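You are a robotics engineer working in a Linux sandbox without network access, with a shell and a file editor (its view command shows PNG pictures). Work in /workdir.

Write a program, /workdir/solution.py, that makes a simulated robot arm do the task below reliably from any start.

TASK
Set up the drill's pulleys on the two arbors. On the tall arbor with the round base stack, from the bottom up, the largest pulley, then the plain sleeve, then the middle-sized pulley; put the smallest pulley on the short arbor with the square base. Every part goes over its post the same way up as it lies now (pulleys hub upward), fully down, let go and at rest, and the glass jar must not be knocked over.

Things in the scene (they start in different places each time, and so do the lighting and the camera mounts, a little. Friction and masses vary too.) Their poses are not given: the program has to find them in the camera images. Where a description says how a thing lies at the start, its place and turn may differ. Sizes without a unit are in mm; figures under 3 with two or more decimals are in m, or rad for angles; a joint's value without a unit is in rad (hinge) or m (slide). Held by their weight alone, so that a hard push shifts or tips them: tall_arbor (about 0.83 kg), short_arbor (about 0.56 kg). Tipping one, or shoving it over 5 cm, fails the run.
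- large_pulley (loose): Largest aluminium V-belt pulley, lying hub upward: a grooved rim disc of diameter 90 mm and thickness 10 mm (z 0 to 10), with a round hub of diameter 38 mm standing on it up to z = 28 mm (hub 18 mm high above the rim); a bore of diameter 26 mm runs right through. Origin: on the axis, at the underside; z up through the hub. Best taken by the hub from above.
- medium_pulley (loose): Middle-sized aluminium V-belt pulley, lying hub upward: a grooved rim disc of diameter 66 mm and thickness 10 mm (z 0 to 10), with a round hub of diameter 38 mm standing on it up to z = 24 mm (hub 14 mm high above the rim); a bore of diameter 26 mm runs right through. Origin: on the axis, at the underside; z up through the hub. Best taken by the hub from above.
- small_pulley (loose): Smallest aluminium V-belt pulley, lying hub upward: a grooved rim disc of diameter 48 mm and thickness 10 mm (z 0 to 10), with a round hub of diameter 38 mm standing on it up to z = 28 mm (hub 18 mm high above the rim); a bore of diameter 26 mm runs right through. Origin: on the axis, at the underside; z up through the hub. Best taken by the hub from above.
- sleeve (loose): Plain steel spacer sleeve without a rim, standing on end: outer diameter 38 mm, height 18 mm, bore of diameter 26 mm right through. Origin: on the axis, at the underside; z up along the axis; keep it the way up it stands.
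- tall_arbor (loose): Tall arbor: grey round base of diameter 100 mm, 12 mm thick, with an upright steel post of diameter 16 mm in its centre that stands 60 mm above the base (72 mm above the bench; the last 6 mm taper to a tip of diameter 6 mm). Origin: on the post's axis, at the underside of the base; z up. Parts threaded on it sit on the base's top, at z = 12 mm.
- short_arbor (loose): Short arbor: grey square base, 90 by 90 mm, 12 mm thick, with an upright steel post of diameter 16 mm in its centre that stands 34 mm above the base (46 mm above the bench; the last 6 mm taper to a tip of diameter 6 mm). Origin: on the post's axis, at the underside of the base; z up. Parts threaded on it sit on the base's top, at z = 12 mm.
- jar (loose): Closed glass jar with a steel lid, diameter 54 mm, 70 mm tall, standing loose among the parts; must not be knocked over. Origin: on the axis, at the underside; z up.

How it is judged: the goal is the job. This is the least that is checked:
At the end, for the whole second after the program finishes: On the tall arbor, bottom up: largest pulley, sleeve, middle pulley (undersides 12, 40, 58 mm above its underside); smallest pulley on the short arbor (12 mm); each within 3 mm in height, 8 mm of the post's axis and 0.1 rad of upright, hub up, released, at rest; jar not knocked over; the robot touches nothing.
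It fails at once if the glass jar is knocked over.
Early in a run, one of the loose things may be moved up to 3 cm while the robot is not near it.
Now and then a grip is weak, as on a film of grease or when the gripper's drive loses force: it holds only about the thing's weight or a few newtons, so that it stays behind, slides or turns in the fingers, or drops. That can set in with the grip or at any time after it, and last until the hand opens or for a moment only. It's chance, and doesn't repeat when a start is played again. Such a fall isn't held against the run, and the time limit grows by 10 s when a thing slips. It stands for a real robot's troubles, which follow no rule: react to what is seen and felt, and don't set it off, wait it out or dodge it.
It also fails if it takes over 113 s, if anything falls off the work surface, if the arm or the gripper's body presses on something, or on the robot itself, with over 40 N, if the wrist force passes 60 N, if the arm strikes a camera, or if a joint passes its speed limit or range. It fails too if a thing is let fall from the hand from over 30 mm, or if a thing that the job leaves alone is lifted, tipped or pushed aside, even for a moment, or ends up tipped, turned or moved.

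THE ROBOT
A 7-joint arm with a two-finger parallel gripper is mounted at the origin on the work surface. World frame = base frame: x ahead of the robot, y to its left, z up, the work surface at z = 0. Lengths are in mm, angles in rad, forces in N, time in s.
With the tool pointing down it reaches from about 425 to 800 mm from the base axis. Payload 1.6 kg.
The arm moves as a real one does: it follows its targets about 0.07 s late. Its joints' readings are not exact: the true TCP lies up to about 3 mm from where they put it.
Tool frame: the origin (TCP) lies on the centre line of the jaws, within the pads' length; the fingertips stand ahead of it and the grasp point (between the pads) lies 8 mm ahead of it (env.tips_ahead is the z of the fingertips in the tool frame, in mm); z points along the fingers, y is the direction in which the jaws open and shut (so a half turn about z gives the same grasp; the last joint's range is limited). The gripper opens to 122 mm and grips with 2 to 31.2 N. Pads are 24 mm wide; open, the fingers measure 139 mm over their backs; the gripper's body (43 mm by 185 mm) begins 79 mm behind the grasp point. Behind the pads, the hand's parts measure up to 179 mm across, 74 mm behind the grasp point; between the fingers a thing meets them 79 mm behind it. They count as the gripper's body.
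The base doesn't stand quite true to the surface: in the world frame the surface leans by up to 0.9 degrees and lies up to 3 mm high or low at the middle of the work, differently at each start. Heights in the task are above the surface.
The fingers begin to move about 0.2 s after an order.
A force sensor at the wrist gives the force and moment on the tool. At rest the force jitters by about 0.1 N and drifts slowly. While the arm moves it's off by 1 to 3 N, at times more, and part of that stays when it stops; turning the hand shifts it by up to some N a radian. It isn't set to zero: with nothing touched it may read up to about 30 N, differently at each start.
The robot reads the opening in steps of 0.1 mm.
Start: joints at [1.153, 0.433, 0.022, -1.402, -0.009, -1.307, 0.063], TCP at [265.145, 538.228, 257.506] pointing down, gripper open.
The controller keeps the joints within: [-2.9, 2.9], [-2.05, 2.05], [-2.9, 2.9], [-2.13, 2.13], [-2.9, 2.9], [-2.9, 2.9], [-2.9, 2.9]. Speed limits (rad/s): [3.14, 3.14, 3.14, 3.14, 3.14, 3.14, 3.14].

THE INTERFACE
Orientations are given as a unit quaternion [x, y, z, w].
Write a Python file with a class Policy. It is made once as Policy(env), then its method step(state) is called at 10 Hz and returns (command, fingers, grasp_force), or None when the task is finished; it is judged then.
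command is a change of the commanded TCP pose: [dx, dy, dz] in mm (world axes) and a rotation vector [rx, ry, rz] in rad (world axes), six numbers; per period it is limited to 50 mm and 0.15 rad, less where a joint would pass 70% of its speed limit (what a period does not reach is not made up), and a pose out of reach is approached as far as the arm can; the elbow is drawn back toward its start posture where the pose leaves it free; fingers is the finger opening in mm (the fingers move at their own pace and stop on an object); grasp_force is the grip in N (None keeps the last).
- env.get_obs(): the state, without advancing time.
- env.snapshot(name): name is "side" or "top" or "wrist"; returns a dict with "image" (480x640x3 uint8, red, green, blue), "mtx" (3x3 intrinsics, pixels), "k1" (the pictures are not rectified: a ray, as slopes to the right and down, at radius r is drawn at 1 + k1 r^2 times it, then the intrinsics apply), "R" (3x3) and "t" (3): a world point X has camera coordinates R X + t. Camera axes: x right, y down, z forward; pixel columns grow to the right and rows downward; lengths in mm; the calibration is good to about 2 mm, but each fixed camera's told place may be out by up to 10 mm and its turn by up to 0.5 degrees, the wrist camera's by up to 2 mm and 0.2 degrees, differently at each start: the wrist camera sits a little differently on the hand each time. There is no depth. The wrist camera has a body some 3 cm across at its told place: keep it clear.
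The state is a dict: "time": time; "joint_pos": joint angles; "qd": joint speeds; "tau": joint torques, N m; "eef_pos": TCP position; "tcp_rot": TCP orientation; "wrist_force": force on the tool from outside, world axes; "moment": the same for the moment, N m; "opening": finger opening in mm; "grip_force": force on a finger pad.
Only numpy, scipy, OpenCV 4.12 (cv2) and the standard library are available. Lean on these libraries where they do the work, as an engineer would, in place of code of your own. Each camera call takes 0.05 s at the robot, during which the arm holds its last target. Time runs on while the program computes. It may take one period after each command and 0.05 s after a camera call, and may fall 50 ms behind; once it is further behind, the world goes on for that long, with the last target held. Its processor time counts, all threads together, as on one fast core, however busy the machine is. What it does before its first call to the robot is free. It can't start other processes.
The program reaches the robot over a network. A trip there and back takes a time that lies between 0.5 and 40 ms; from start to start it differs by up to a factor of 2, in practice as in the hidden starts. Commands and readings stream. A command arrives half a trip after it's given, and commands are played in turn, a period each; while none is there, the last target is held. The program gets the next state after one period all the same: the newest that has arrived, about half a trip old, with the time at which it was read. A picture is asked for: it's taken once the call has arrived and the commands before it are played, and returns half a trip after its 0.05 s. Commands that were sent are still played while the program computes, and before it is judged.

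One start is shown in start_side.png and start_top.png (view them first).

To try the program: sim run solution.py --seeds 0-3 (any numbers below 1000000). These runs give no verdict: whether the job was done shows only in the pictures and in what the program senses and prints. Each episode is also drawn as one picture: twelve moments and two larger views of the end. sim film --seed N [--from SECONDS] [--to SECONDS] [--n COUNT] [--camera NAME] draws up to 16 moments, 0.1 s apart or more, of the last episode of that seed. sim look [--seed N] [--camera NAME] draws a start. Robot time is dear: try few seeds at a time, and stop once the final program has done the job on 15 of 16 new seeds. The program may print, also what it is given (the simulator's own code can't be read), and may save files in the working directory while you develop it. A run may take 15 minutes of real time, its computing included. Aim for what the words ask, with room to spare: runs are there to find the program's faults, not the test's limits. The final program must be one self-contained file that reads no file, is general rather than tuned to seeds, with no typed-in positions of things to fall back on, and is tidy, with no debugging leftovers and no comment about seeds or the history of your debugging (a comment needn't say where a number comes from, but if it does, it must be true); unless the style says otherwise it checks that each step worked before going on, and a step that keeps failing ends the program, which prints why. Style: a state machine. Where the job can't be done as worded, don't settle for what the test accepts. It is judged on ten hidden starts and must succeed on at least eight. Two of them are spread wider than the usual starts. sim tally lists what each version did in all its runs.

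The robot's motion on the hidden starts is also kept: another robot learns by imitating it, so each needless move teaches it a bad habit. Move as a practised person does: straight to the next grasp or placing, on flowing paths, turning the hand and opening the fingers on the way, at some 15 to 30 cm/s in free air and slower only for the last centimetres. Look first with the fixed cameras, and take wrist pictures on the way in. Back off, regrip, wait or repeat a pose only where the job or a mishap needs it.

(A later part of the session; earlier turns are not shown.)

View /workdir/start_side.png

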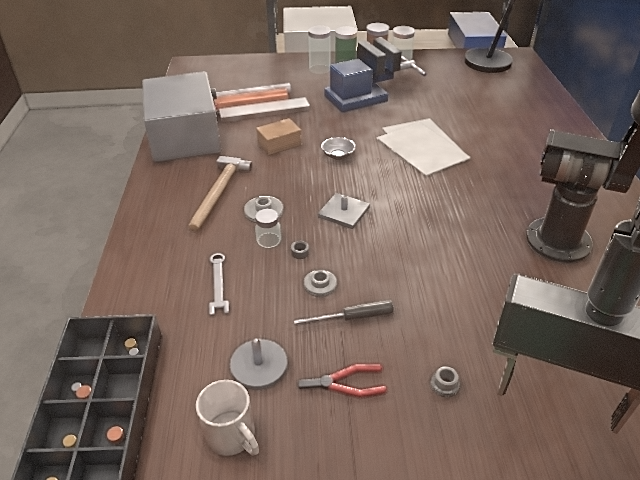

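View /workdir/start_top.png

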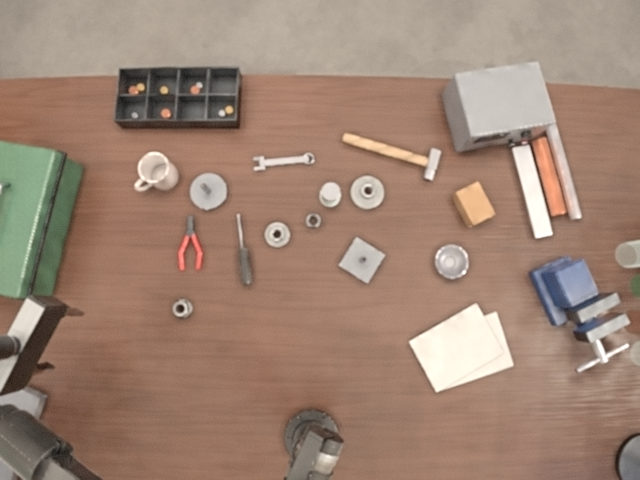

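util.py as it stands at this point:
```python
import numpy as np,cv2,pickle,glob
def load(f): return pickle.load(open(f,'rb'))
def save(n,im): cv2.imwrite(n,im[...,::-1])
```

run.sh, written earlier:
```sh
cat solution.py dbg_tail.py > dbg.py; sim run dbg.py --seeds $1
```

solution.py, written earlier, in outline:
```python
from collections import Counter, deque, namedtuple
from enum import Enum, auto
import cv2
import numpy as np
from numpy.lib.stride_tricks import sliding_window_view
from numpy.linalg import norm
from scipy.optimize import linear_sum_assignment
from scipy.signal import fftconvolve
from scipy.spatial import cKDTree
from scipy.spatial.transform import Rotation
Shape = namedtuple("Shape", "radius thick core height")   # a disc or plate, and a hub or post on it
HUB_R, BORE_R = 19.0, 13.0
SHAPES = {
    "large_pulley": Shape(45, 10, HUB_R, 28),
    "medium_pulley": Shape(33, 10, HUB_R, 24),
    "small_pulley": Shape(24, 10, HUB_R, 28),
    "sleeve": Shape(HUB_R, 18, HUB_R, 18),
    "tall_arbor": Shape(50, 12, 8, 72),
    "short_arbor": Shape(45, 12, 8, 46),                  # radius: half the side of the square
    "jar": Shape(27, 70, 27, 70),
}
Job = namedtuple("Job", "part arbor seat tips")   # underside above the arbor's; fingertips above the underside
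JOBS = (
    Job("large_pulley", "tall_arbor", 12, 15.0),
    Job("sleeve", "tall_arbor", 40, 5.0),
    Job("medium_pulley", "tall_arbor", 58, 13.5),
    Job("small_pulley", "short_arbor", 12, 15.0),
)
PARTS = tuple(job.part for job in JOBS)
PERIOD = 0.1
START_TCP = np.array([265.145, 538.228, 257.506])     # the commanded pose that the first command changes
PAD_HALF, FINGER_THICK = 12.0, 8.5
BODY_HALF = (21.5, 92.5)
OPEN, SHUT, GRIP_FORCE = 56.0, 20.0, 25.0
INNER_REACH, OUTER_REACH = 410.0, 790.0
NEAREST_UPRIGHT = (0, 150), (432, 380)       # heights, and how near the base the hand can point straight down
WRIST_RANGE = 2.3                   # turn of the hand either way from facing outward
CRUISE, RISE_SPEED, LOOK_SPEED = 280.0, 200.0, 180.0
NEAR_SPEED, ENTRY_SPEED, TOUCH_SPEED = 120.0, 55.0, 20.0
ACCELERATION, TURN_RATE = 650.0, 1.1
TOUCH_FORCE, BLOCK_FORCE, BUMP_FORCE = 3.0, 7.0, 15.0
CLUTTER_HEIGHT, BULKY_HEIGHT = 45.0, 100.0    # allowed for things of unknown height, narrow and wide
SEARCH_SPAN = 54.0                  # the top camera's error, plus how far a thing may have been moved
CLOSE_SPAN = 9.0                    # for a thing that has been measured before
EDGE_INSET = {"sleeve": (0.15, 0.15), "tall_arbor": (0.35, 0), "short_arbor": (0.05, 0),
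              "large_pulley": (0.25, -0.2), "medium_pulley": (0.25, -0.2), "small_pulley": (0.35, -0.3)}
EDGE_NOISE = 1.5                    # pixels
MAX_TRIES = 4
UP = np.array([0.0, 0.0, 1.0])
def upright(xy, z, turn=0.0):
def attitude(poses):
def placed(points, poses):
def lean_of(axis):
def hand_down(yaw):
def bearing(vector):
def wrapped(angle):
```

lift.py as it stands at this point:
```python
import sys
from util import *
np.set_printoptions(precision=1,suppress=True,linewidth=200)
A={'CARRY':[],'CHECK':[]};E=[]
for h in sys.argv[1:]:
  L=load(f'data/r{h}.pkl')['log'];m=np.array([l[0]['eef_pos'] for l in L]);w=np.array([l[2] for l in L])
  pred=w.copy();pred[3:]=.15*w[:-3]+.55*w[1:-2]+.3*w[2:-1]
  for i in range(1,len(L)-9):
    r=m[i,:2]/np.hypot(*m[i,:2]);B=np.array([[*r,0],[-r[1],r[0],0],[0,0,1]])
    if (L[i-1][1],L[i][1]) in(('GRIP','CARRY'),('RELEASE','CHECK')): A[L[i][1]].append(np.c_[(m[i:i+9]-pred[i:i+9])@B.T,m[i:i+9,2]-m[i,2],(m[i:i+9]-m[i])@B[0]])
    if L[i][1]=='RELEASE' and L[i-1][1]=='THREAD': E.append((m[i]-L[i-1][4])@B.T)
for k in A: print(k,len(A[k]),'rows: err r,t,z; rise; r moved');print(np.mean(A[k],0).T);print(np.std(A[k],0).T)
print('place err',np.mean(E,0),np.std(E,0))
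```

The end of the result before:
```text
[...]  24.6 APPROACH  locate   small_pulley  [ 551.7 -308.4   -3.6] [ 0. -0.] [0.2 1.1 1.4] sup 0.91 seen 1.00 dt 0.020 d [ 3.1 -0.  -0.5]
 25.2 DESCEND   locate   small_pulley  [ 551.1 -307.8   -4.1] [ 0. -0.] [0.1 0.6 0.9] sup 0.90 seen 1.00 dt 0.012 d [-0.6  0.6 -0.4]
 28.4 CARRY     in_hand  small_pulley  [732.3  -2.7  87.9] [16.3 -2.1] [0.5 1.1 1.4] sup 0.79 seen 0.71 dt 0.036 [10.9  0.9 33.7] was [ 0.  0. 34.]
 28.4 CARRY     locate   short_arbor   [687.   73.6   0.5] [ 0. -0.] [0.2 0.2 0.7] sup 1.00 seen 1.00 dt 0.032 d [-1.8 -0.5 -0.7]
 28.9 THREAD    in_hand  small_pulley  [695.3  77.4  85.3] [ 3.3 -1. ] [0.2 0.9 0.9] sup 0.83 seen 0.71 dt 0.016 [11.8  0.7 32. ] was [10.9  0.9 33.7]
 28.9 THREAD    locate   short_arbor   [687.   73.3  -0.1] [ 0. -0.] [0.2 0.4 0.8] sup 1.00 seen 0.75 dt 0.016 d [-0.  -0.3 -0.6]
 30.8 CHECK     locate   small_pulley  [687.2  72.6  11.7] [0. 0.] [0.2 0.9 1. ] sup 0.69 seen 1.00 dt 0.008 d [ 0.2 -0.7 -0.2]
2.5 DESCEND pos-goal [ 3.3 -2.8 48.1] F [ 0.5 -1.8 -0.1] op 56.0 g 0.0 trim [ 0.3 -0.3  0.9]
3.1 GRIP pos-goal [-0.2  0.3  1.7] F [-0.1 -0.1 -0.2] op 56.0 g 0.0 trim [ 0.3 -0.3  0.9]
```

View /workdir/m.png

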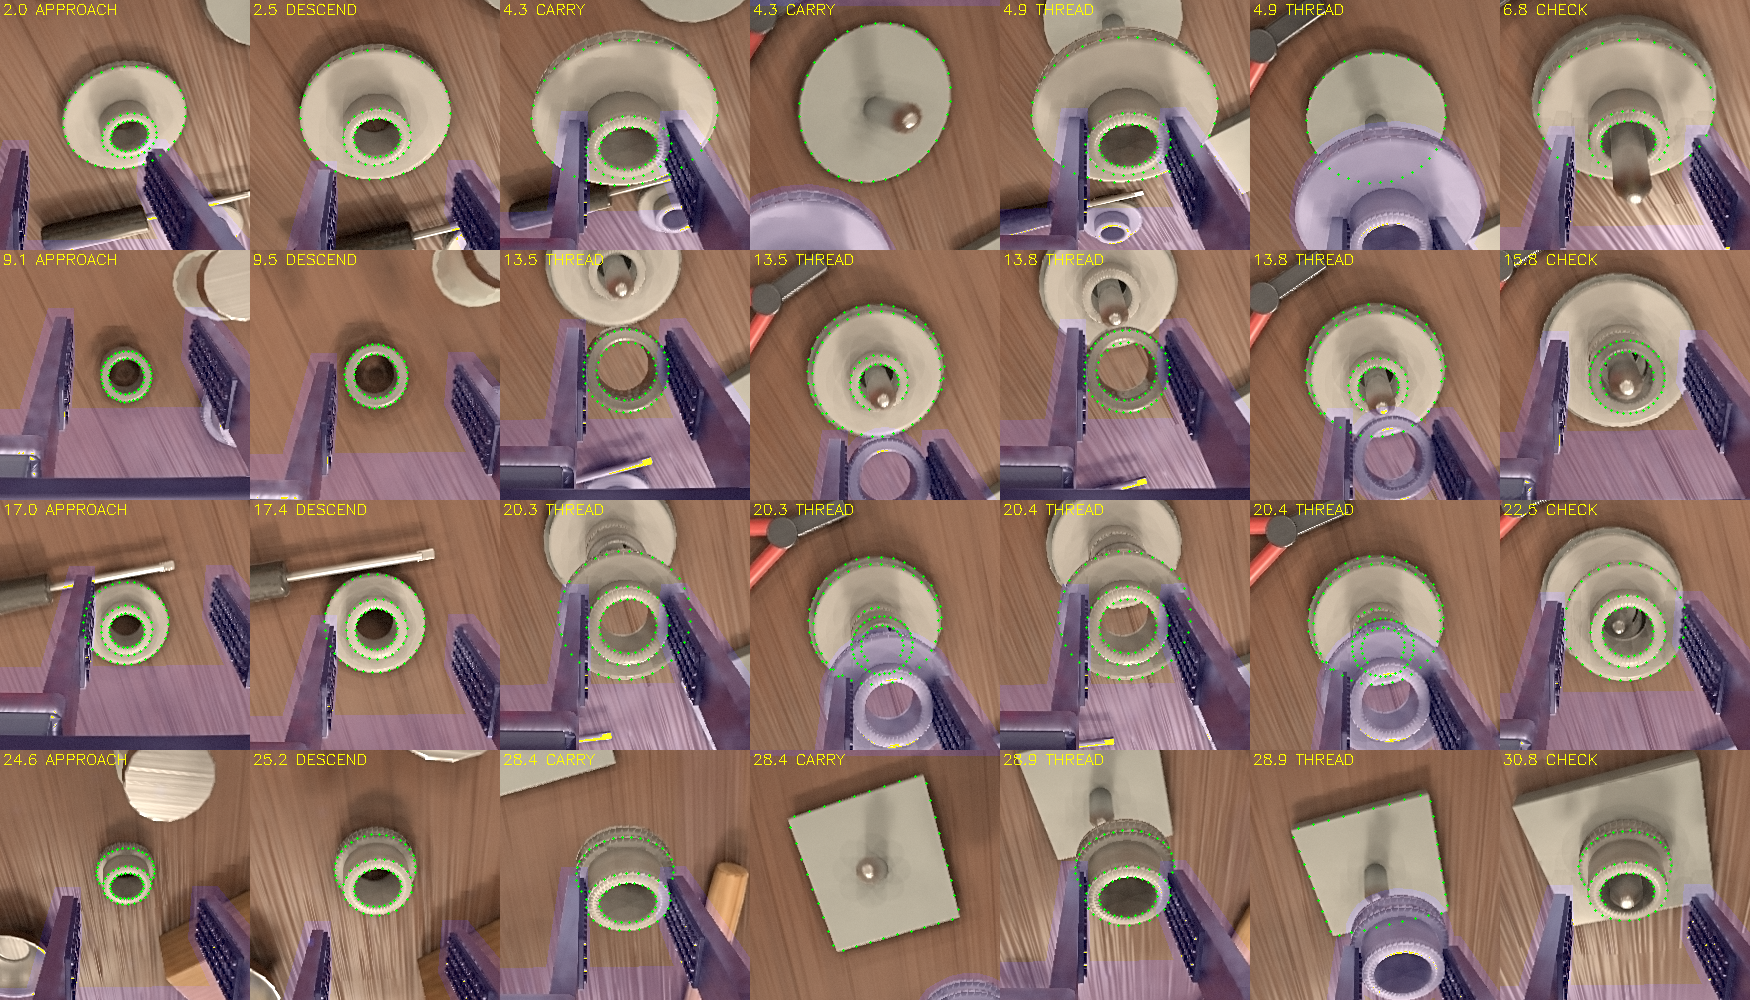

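```bash
cd /workdir; bash run.sh 14-17; cat > fm.py <<'E'
import sys
from util import *
from solution import *
for h in sys.argv[1:]:
  d=load(f'data/r{h}.pkl');T=[p for p in d['pics'] if p[0]=='top'];B=[BenchMap(Picture(p[1]),(100,-650),(320,520)) for p in T];I=B[0].identify();sc=Scene(B[0],dict(I))
  for p,b in zip(T[1:],B[1:]):
    for f in d['fits']:
      if d['pics'][f['k']][2]<p[2]: sc.first_fits.setdefault(f['name'],Fit(*f['r']))
    old=dict(sc.mapped);sc.follow_moves(b)
    for n in old:
      if norm(old[n][:2]-sc.mapped[n][:2])>3.6: print(h,'%.1f'%p[2],n,(sc.mapped[n]-old[n])[:2].round(1))
E
python3 fm.py $(ls -t data/r*.pkl | head -5 | sed 's/.*\/r//;s/.pkl//'); sed -n '/^class State/,$p' solution.py; awk 'length>120' solution.py
```

```text
seed 14: ran (30.38 s, 0.38 s of it while the program computed)
  peaks (forces smoothed over 0.04 s; joint_speed as a share of its limit): {'wrist_N': 14.49, 'joint_speed': 0.41}
  printed:
    all four parts are seated
    log 2d0768
seed 15: ran (31.72 s, 0.44 s of it while the program computed)
  peaks (forces smoothed over 0.04 s; joint_speed as a share of its limit): {'wrist_N': 6.6, 'joint_speed': 0.34}
  printed:
    all four parts are seated
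    log d799ca
seed 16: ran (31.07 s, 0.37 s of it while the program computed)
  peaks (forces smoothed over 0.04 s; joint_speed as a share of its limit): {'wrist_N': 10.37, 'joint_speed': 0.35}
  printed:
    all four parts are seated
    log b562cf
seed 17: ran (33.62 s, 0.32 s of it while the program computed)
  peaks (forces smoothed over 0.04 s; joint_speed as a share of its limit): {'wrist_N': 7.04, 'joint_speed': 0.31}
  printed:
    t=5.4 large_pulley slipped from the fingers; going to FIND_PART
    all four parts are seated
    log 42b8e2
seed 14 drawn, picture: /workdir/pics/film_29_14.png
seed 15 drawn, picture: /workdir/pics/film_29_15.png
seed 16 drawn, picture: /workdir/pics/film_29_16.png
seed 17 drawn, picture: /workdir/pics/film_29_17.png
4 run
42b8e2 11.6 medium_pulley [15. 15.]
d799ca 4.3 tall_arbor [  7.5 -25. ]
2d0768 6.6 small_pulley [-15.   5.]
b562cf 4.5 tall_arbor [ 0. 30.]
75680f 3.2 medium_pulley [10. 25.]
class State(Enum):
    SURVEY = auto()       # name and place the things with the top camera
    APPROACH = auto()     # fly to the part, measuring it on the way in
    DESCEND = auto()      # measure it close up and bring the fingers round the hub
    GRIP = auto()
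    CARRY = auto()        # fly to the post, measuring it and the part in the hand
    THREAD = auto()       # lower the part over the post until it seats
    RELEASE = auto()
    CHECK = auto()        # leave, and see on the way out that the part is seated
    FIND_PART = auto()    # recovery: the part is not where it should be
    FIND_POST = auto()    # recovery: the arbor was not seen, or the part did not go down
    FINISH = auto()
    STOPPED = auto()


class Policy:
    """Each state is a generator: it yields one command per period and returns the next state."""

    def __init__(self, env):
        self.env, self.tips_ahead = env, env.tips_ahead
        self.handlers = {
            State.SURVEY: self.survey, State.APPROACH: self.approach, State.DESCEND: self.descend,
            State.GRIP: self.grip, State.CARRY: self.carry, State.THREAD: self.thread,
            State.RELEASE: self.release, State.CHECK: self.check, State.FIND_PART: self.find_part,
            State.FIND_POST: self.find_post, State.FINISH: self.finish,
        }
        self.state, self.running = State.SURVEY, self.survey()
        self.arm = self.scene = self.mount = self.home = None
        self.path = self.goal = self.hold = None
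        self.jobs = deque(JOBS)
        self.setbacks = Counter()

    def step(self, state):
        self.arm = self.arm or Arm(state)
        self.arm.read(state)
        while self.state is not State.STOPPED:
            try:
                return next(self.running)
            except StopIteration as end:
                self.state = end.value
                if self.state is not State.STOPPED:
                    self.running = self.handlers[self.state]()
        return None

    @property
    def job(self):
        return self.jobs[0]

    def setback(self, why, remedy):
        """Go to the state that mends a failed step, unless that step keeps failing."""
        step = (self.job.part, self.state)
        self.setbacks[step] += 1
        if self.setbacks[step] >= MAX_TRIES:
            print(f"stopped: {why} ({self.state.name} failed {MAX_TRIES} times)")
            return State.STOPPED
        print(f"{why}; going to {remedy.name}")
        return remedy

    # ------------------------------------------------------------ seeing and feeling
    def look(self):
        return WristView(self.env.snapshot("wrist"), self.mount, self.arm.opening)

    def would_see(self, name):
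        """Whether a thing lies clear of the hand in the wrist picture, and not far from under the camera."""
        ahead, aside, depth = self.arm.wanted_rot.inv().apply(self.scene.poses[name][:3] - self.arm.wanted)
        if self.hold and abs(aside) < 70:
            return ahead > 25
        return ahead > SHAPES[name].radius - 45 and abs(aside) < 0.5 * (depth - self.mount[1][2])

    def measure_part(self, view, span):
        """Update the pose of the job's part; whether it was seen."""
        name, scene = self.job.part, self.scene
        guess = scene.poses[name]
        sigma_z = 2.5 if name in scene.first_fits else scene.level(guess)[1]
        fit = view.locate(Model(name), guess, span, sigma_z, () if name in scene.first_fits else scene.places(name))
        if fit.good:
            scene.record(name, fit)
        return fit.good

    def look_past_load(self):
        """A wrist picture with the held part measured anew and then left out."""
        view = self.look()
        fit = view.in_hand(self.job.part, self.hold)
        if fit.good:
            self.hold = Hold.of(fit.pose, view.tool_pos, view.tool_rot)
        view.hide_part(self.job.part, self.hold.pose(view.tool_pos, view.tool_rot))
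        return view

    def measure_post(self, view, span):
        """Update the pose of the job's arbor and its stack; whether the arbor was seen."""
        job, scene = self.job, self.scene
        stack, arbor = self.stack(job.arbor), scene.poses[job.arbor]
        riders = [(name, attitude(arbor).T @ (scene.poses[name] - arbor)[:3]) for name in stack]
        sigma_z = 1.2 if job.arbor in scene.first_fits else scene.level(arbor)[1]
        fit = view.locate(Model(job.arbor, riders), arbor, span, sigma_z, scene.places(job.arbor, job.part, *stack))
        if fit.good:
            scene.record(job.arbor, fit)
            for name in stack:
                scene.poses[name] = scene.poses[name] + np.r_[(fit.pose - arbor)[:3], 0, 0, 0]
        return fit.good

    def stack(self, arbor):
        """The parts already seated on an arbor."""
        return [job.part for job in JOBS if job.arbor == arbor and job not in self.jobs]

    def fit_on_post(self, view, part, arbor):
        """Fit a part on top of an arbor's stack; the fit, and whether it shows the part seated there."""
        foot, shape = self.scene.poses[arbor], SHAPES[arbor]
        seat = shape.thick + sum(SHAPES[other].height for other in self.stack(arbor) if other != part)
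        seated = upright(foot, foot[2] + seat)
        model = Model(part, post=(np.zeros(3), shape.core + 1, max(shape.height - seat, 0)))
        fit = view.locate(model, seated, 6 if arbor in self.scene.first_fits else 15, 3.0)
        return fit, fit.good and norm(fit.pose[:2] - seated[:2]) < 8 and abs(fit.pose[2] - seated[2]) < 5

    def fit_fallen(self, view, xy):
        """The best fit of the job's part round a place where it fell: flat on the bench, or leaning on something."""
        name, model = self.job.part, Model(self.job.part)
        flat = view.locate(model, upright(xy, self.scene.level(xy)[0]), 100, 4.0, self.scene.places(name))
        if flat.support > 0.8:
            return flat
        leaning = view.locate_leaning(model, upright(flat.pose, self.scene.level(xy)[0]))
        return leaning if leaning.support > max(flat.support + 0.08, 0.72) else flat

    def spot_from_above(self):
        """Look for the job's part with the top camera; whether it was there."""
        name, scene = self.job.part, self.scene
        for score, xy, _ in top_map(self.env).candidates(name):
            xy = xy + scene.map_error()
            if score > 0.35 and norm(scene.places(name) - xy, axis=1).min() > 30:
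                scene.poses[name] = upright(xy, scene.level(xy)[0])
                return True
        return False

    def holding(self):
        return abs(self.arm.opening - 2 * HUB_R) < 3

    def bumped(self):
        return norm(self.arm.force - self.arm.usual_force()) > BUMP_FORCE

    # ------------------------------------------------------------ planning
    def yaw_choices(self, xy):
        """The turns of the hand that the wrist allows at a place, and how much turning each one takes."""
        changes = np.arange(-24, 25) * np.pi / 36
        outward = wrapped(self.arm.yaw - bearing(self.arm.wanted)) + changes - (bearing(xy) - bearing(self.arm.wanted))
        allowed = abs(outward) < WRIST_RANGE
        return self.arm.yaw + changes[allowed], (0.5 * abs(changes) + 0.1 * outward ** 2)[allowed]

    def grasp_goal(self, keep_yaw=None, seen_clutter=np.zeros((0, 2))):
        """The hand's pose round the job's part, turned so that the fingers have room."""
        job, pose = self.job, self.scene.poses[self.job.part]
        yaws, effort = self.yaw_choices(pose)
        if keep_yaw is not None:
            yaws, effort = np.r_[keep_yaw, yaws], np.r_[0, 0.7 + 0.5 * abs(wrapped(yaws - keep_yaw))]
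        elif job.part == "large_pulley":      # it hides much of its arbor from a camera that trails behind it
            to_arbor = bearing(self.scene.poses[job.arbor] - pose)
            effort = effort + np.maximum(-np.cos(yaws - to_arbor) - 0.2, 0)
        yaw = yaws[(effort + self.scene.grasp_costs(job.part, pose[2] + job.tips, yaws, seen_clutter)).argmin()]
        lean = Rotation.from_rotvec(pose[3:] * [1, 1, 0])
        return pose[:3] + lean.apply(UP) * (job.tips + self.tips_ahead), lean * hand_down(yaw)

    def seat_goal(self, yaw):
        """The hand's pose that has the held part upright and fully down on its post."""
        rot = hand_down(yaw)
        rot = Rotation.from_rotvec(-lean_of(rot.apply(self.hold.axis))) * rot
        return self.scene.poses[self.job.arbor][:3] + UP * self.job.seat - rot.apply(self.hold.base), rot

    def goal_yaw(self):
        return bearing(self.goal[1].apply([1, 0, 0]))

    def plan(self, goal, gate_z, last_legs):
        """Make a path up, across and down to a height over the goal, followed by the given legs."""
        start, scene = self.arm.wanted, self.scene
        carried = self.job.part if self.hold else None
        below = self.hold.base[2] if carried else self.tips_ahead
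        radius = max(SHAPES[carried].radius if carried else 0, OPEN / 2 + FINGER_THICK + 2)
        route = scene.route(start[:2], goal[0][:2], radius if carried else 0)
        clear_z = max(start[2], scene.highest(start, radius + 25, carried) + 8 + below)
        travel_z = max(scene.highest(route, radius + 35, carried) + 22 + below, gate_z + (18 if carried else 45))
        if clear_z > start[2]:
            travel_z = max(travel_z, clear_z + 22)
        if norm(goal[0][:2] - start[:2]) < 25:
            middle = line(np.r_[start[:2], clear_z], np.r_[goal[0][:2], gate_z])
        else:
            middle = arch(route, clear_z, travel_z, gate_z)
        to_go = arc_lengths(middle[::-1])[::-1]
        legs = [rise(start, clear_z), ("arch", middle, np.interp(to_go, [90, 200], [LOOK_SPEED, CRUISE]))]
        self.goal, self.path = goal, Path(legs + last_legs, self.arm.wanted_rot, goal[1])

    def plan_rise(self, z):
        self.path = Path([rise(self.arm.wanted, z)], self.arm.wanted_rot, self.arm.wanted_rot)

    def plan_approach(self):
        goal = self.grasp_goal()
        top = self.scene.poses[self.job.part][2] + SHAPES[self.job.part].height
        gate_z = max(top + 24, self.scene.highest(goal[0], OPEN / 2 + 22, self.job.part) + 8) + self.tips_ahead
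        hub = goal[0] - goal[1].apply(UP) * (SHAPES[self.job.part].height - self.job.tips + 4)
        self.plan(goal, gate_z, [("down", line(np.r_[goal[0][:2], gate_z], hub), NEAR_SPEED),
                                 ("hub", line(hub, goal[0]), ENTRY_SPEED)])

    def plan_carry(self):
        yaws, effort = self.yaw_choices(self.scene.poses[self.job.arbor])
        goal = self.seat_goal(yaws[effort.argmin()])
        tip = SHAPES[self.job.arbor].height - self.job.seat
        levels = [goal[0] + UP * above for above in (tip + 12, tip + 1, tip - 6, 7, 3, -5)]
        speeds = {"aim": 1.5 * ENTRY_SPEED, "enter": ENTRY_SPEED, "post": NEAR_SPEED,
                  "slow": 2 * TOUCH_SPEED, "seat": TOUCH_SPEED}
        self.plan(goal, levels[0][2], [(leg, line(*ends), speeds[leg]) for leg, *ends in zip(speeds, levels, levels[1:])])

    def steer(self, goal, within):
        self.path.steer(goal[0] - self.goal[0], goal[1], within)
        self.goal = goal

    # ------------------------------------------------------------ moves that the states share
    def brake(self):
        while self.path and not self.path.finished and self.path.speed > 0:
            yield self.arm.command(*self.path.advance(brake=True))
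        self.path = None

    def advance_in_line(self, leg, sway):
        """Go on, but give a swaying hand a moment to come into line before the end of a leg."""
        wait = 0 < self.path.left(leg) < 14 and self.arm.sway() > sway and self.path.waited < 8
        self.path.waited += wait
        return self.path.advance(brake=wait)

    def follow(self):
        """Run the path to its end; whether that went without a bump."""
        while not self.path.finished:
            if self.bumped():
                return False
            yield self.arm.command(*self.path.advance())
        return True

    def rise_to(self, z):
        self.plan_rise(z)
        while not self.path.finished:
            yield self.arm.command(*self.path.advance())
        self.path = None

    def fly_to(self, position, rot):
        self.plan((position, rot), position[2], [])
        yield from self.follow()
        self.path = None

    def stay(self, periods):
        for _ in range(periods):
            yield self.arm.command()

    def open_fingers(self):
        """Whether the fingers came clear of a hub in good time."""
        self.arm.fingers, self.hold = OPEN, None
        for _ in range(15):
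            if self.arm.opening > 2 * HUB_R + 5:
                return True
            yield self.arm.command(touching=True)
        return False

    def lose_part(self):
        """Note where the part left the hand, and stop."""
        name, base = self.job.part, self.arm.pos + self.arm.rot.apply(self.hold.base)
        self.scene.poses[name] = upright(base, self.scene.level(base)[0])
        self.arm.fingers, self.hold = OPEN, None
        yield from self.brake()

    # ------------------------------------------------------------ the states
    def survey(self):
        if self.mount is None:
            wrist, rot = Picture(self.env.snapshot("wrist")), self.arm.rot.as_matrix()
            self.mount = wrist.R @ rot, rot.T @ (wrist.eye - self.arm.pos)
            self.home = self.arm.wanted, self.arm.wanted_rot
        bench = top_map(self.env)
        mapped = bench.identify()
        missing = [name for name in SHAPES if name not in mapped]
        if missing:
            yield from self.stay(3)
            return self.setback(f"the top camera does not show {', '.join(missing)}", State.SURVEY)
        self.scene = Scene(bench, mapped)
        return State.APPROACH

    def approach(self):
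        if self.path is None:
            self.plan_approach()
        name, seen = self.job.part, False
        while not seen or self.path.left("arch") > 5:
            left = self.path.left("arch")
            if not seen and (left < 75 or left < 110 and self.would_see(name)):
                view = self.look()
                seen = self.measure_part(view, SEARCH_SPAN)
                if seen:
                    view.hide_part(name, self.scene.poses[name])
                    self.steer(self.grasp_goal(self.goal_yaw(), view.clutter_near(self.scene.poses[name][:2])), left)
                elif left < 60:
                    yield from self.brake()
                    return self.setback(f"{name} is not where it was", State.FIND_PART)
            if self.bumped():
                self.path = None
                return self.setback(f"the hand met something on the way to {name}", State.FIND_PART)
            yield self.arm.command(*self.path.advance())
        return State.DESCEND

    def descend(self):
        name, rest = self.job.part, self.arm.usual_force()
        if not self.measure_part(self.look(), CLOSE_SPAN):
            yield from self.brake()
            return self.setback(f"{name} is not under the hand", State.FIND_PART)
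        pose = self.scene.poses[name]
        self.steer((pose[:3] + attitude(pose)[:, 2] * (self.job.tips + self.tips_ahead), self.goal[1]),
                   self.path.left("down"))
        while not self.path.finished:
            if self.arm.force[2] - rest[2] > BLOCK_FORCE:
                self.path = None
                return self.setback(f"the fingers met something beside {name}", State.FIND_PART)
            yield self.arm.command(*self.advance_in_line("down", 6.0))
        return State.GRIP

    def grip(self):
        self.arm.fingers, self.path = SHUT, None
        yield self.arm.command()
        self.scene.follow_moves(top_map(self.env))      # while the fingers get going
        for _ in range(15):
            before = self.arm.opening
            yield self.arm.command(touching=self.arm.opening < OPEN - 3)
            if self.holding() and (self.arm.grip > GRIP_FORCE / 2 or abs(self.arm.opening - before) < 0.3):
                self.hold = Hold.of(self.scene.poses[self.job.part], self.arm.pos, self.arm.rot.as_matrix())
                self.hold.base[1] = self.hold.axis[1] = 0       # the pads centre and square it
                return State.CARRY
            if self.arm.opening < 2 * HUB_R - 5:
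                break
        return self.setback(f"the fingers did not close on the hub of {self.job.part}", State.FIND_PART)

    def carry(self):
        self.plan_carry()
        job, seen = self.job, self.job.arbor in self.scene.first_fits
        while self.path.left("arch") > 14:
            if not self.holding():
                yield from self.lose_part()
                return self.setback(f"{job.part} slipped from the fingers", State.FIND_PART)
            if self.bumped():
                self.path = None
                return self.setback(f"{job.part} met something on the way", State.FIND_POST)
            left = self.path.left("arch")
            if not seen and self.path.left("rise") < 0 and (left < 60 or left < 110 and self.would_see(job.arbor)):
                seen = self.measure_post(self.look_past_load(), SEARCH_SPAN)
                self.steer(self.seat_goal(self.goal_yaw()), left)
            yield self.arm.command(*self.path.advance())
        return State.THREAD

    def thread(self):
        job, path = self.job, self.path
        view = self.look_past_load()
        seen = self.measure_post(view, CLOSE_SPAN) or self.measure_post(view, SEARCH_SPAN)
        goal = self.seat_goal(self.goal_yaw())
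        if not seen or norm(goal[0] - self.goal[0]) > 10 or (goal[1] * self.goal[1].inv()).magnitude() > 0.1:
            yield from self.brake()
            if seen:
                return self.setback(f"{job.part} is not over its post", State.CARRY)
            return self.setback(f"{job.arbor} is not under the hand", State.FIND_POST)
        self.steer(goal, path.left("aim") - 3)
        rest, waited = self.arm.usual_force(), 0
        while True:
            if not self.holding():
                self.arm.fingers = OPEN
                yield from self.brake()
                print(f"{job.part} slipped from the fingers over its post")
                return State.RELEASE
            push, above = self.arm.force[2] - rest[2], self.arm.pos[2] - goal[0][2]
            if above < 6 and push > TOUCH_FORCE:
                return State.RELEASE
            if push > BLOCK_FORCE:
                self.path = None
                return self.setback(f"{job.part} stopped {above:.0f} mm short of its seat", State.FIND_POST)
            if path.finished:
                waited += 1
                if waited > 3:
                    return State.RELEASE
            elif above > 12:
                rest = self.arm.usual_force() if abs(push) < 2 else rest
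            yield self.arm.command(*self.advance_in_line("aim", 5.5), touching=path.left("aim") < 0)

    def release(self):
        self.path = None
        self.arm.wanted = np.r_[self.arm.wanted[:2], max(self.arm.wanted[2], self.arm.pos[2] - 0.5)]
        self.arm.fingers = OPEN
        yield self.arm.command(touching=True)
        self.scene.follow_moves(top_map(self.env))      # while the fingers get going
        if not (yield from self.open_fingers()):
            return self.setback("the fingers do not open", State.RELEASE)
        return State.CHECK

    def check(self):
        job, scene = self.jobs.popleft(), self.scene
        arbor = scene.poses[job.arbor]
        seated = scene.poses[job.part] = upright(arbor, arbor[2] + job.seat)
        look_z = seated[2] + SHAPES[job.part].height + self.tips_ahead + 6
        if self.jobs:
            self.plan_approach()
        else:
            self.plan_rise(look_z + 45)
        while self.arm.wanted[2] < look_z and not self.path.finished:
            yield self.arm.command(*self.path.advance())
        for _ in range(2):
            fit, is_seated = self.fit_on_post(self.look(), job.part, job.arbor)
            if is_seated:
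                scene.poses[job.part] = fit.pose
                return State.APPROACH if self.jobs else State.FINISH
            yield self.arm.command(*self.path.advance())
        self.jobs.appendleft(job)
        yield from self.brake()
        return self.setback(f"{job.part} is not seated", State.FIND_PART)

    def find_part(self):
        job, scene = self.job, self.scene
        yield from self.open_fingers()
        misses = self.setbacks[job.part, State.FIND_PART]
        if misses and not self.spot_from_above() and misses > 1:
            yield from self.fly_to(*self.home)
            self.spot_from_above()
        xy = scene.poses[job.part][:2]
        look_z = max(scene.highest(xy, 60) + 15, scene.level(xy)[0] + 65 + 50 * misses) + self.tips_ahead
        if norm(xy - self.arm.wanted[:2]) > 30:
            yaws, effort = self.yaw_choices(xy)
            yield from self.fly_to(np.r_[xy, max(look_z, scene.level(xy)[0] + 120)], hand_down(yaws[effort.argmin()]))
        else:
            yield from self.rise_to(look_z)
        view = self.look()
        fit = self.fit_fallen(view, xy)
        for arbor in ("tall_arbor", "short_arbor"):
            if norm(scene.poses[arbor][:2] - xy) < 100:
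                on_post, is_seated = self.fit_on_post(view, job.part, arbor)
                if is_seated and on_post.support > fit.support:
                    fit = on_post
                    if arbor == job.arbor:
                        return State.CHECK
        if not fit.good:
            yield from self.stay(2)
            return self.setback(f"{job.part} is not in view hub upward", State.FIND_PART)
        scene.record(job.part, fit)
        del self.setbacks[job.part, State.FIND_PART]
        return State.APPROACH

    def find_post(self):
        job, scene = self.job, self.scene
        arbor = scene.poses[job.arbor]
        z = max(scene.highest(arbor, 130, job.part), arbor[2] + SHAPES[job.arbor].height) + 25 + self.hold.base[2]
        yield from self.rise_to(z)
        back = self.arm.wanted_rot.apply([self.mount[1][0], 0, 0])
        yield from self.fly_to(np.r_[arbor[:2] - back[:2], z], self.arm.wanted_rot)
        if not self.holding() or self.measure_post(self.look_past_load(), 1.5 * SEARCH_SPAN):
            return State.CARRY
        return self.setback(f"{job.arbor} is not in view", State.FIND_POST)

    def finish(self):
        yield from self.follow()
        yield from self.stay(1)
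        print("all four parts are seated")
        return State.STOPPED
            sight = points[:, :2] + ((levels - points[:, 2]) / (eye[2] - points[:, 2]))[..., None] * (eye - points)[:, :2]
        self.plan(goal, levels[0][2], [(leg, line(*ends), speeds[leg]) for leg, *ends in zip(speeds, levels, levels[1:])])
```

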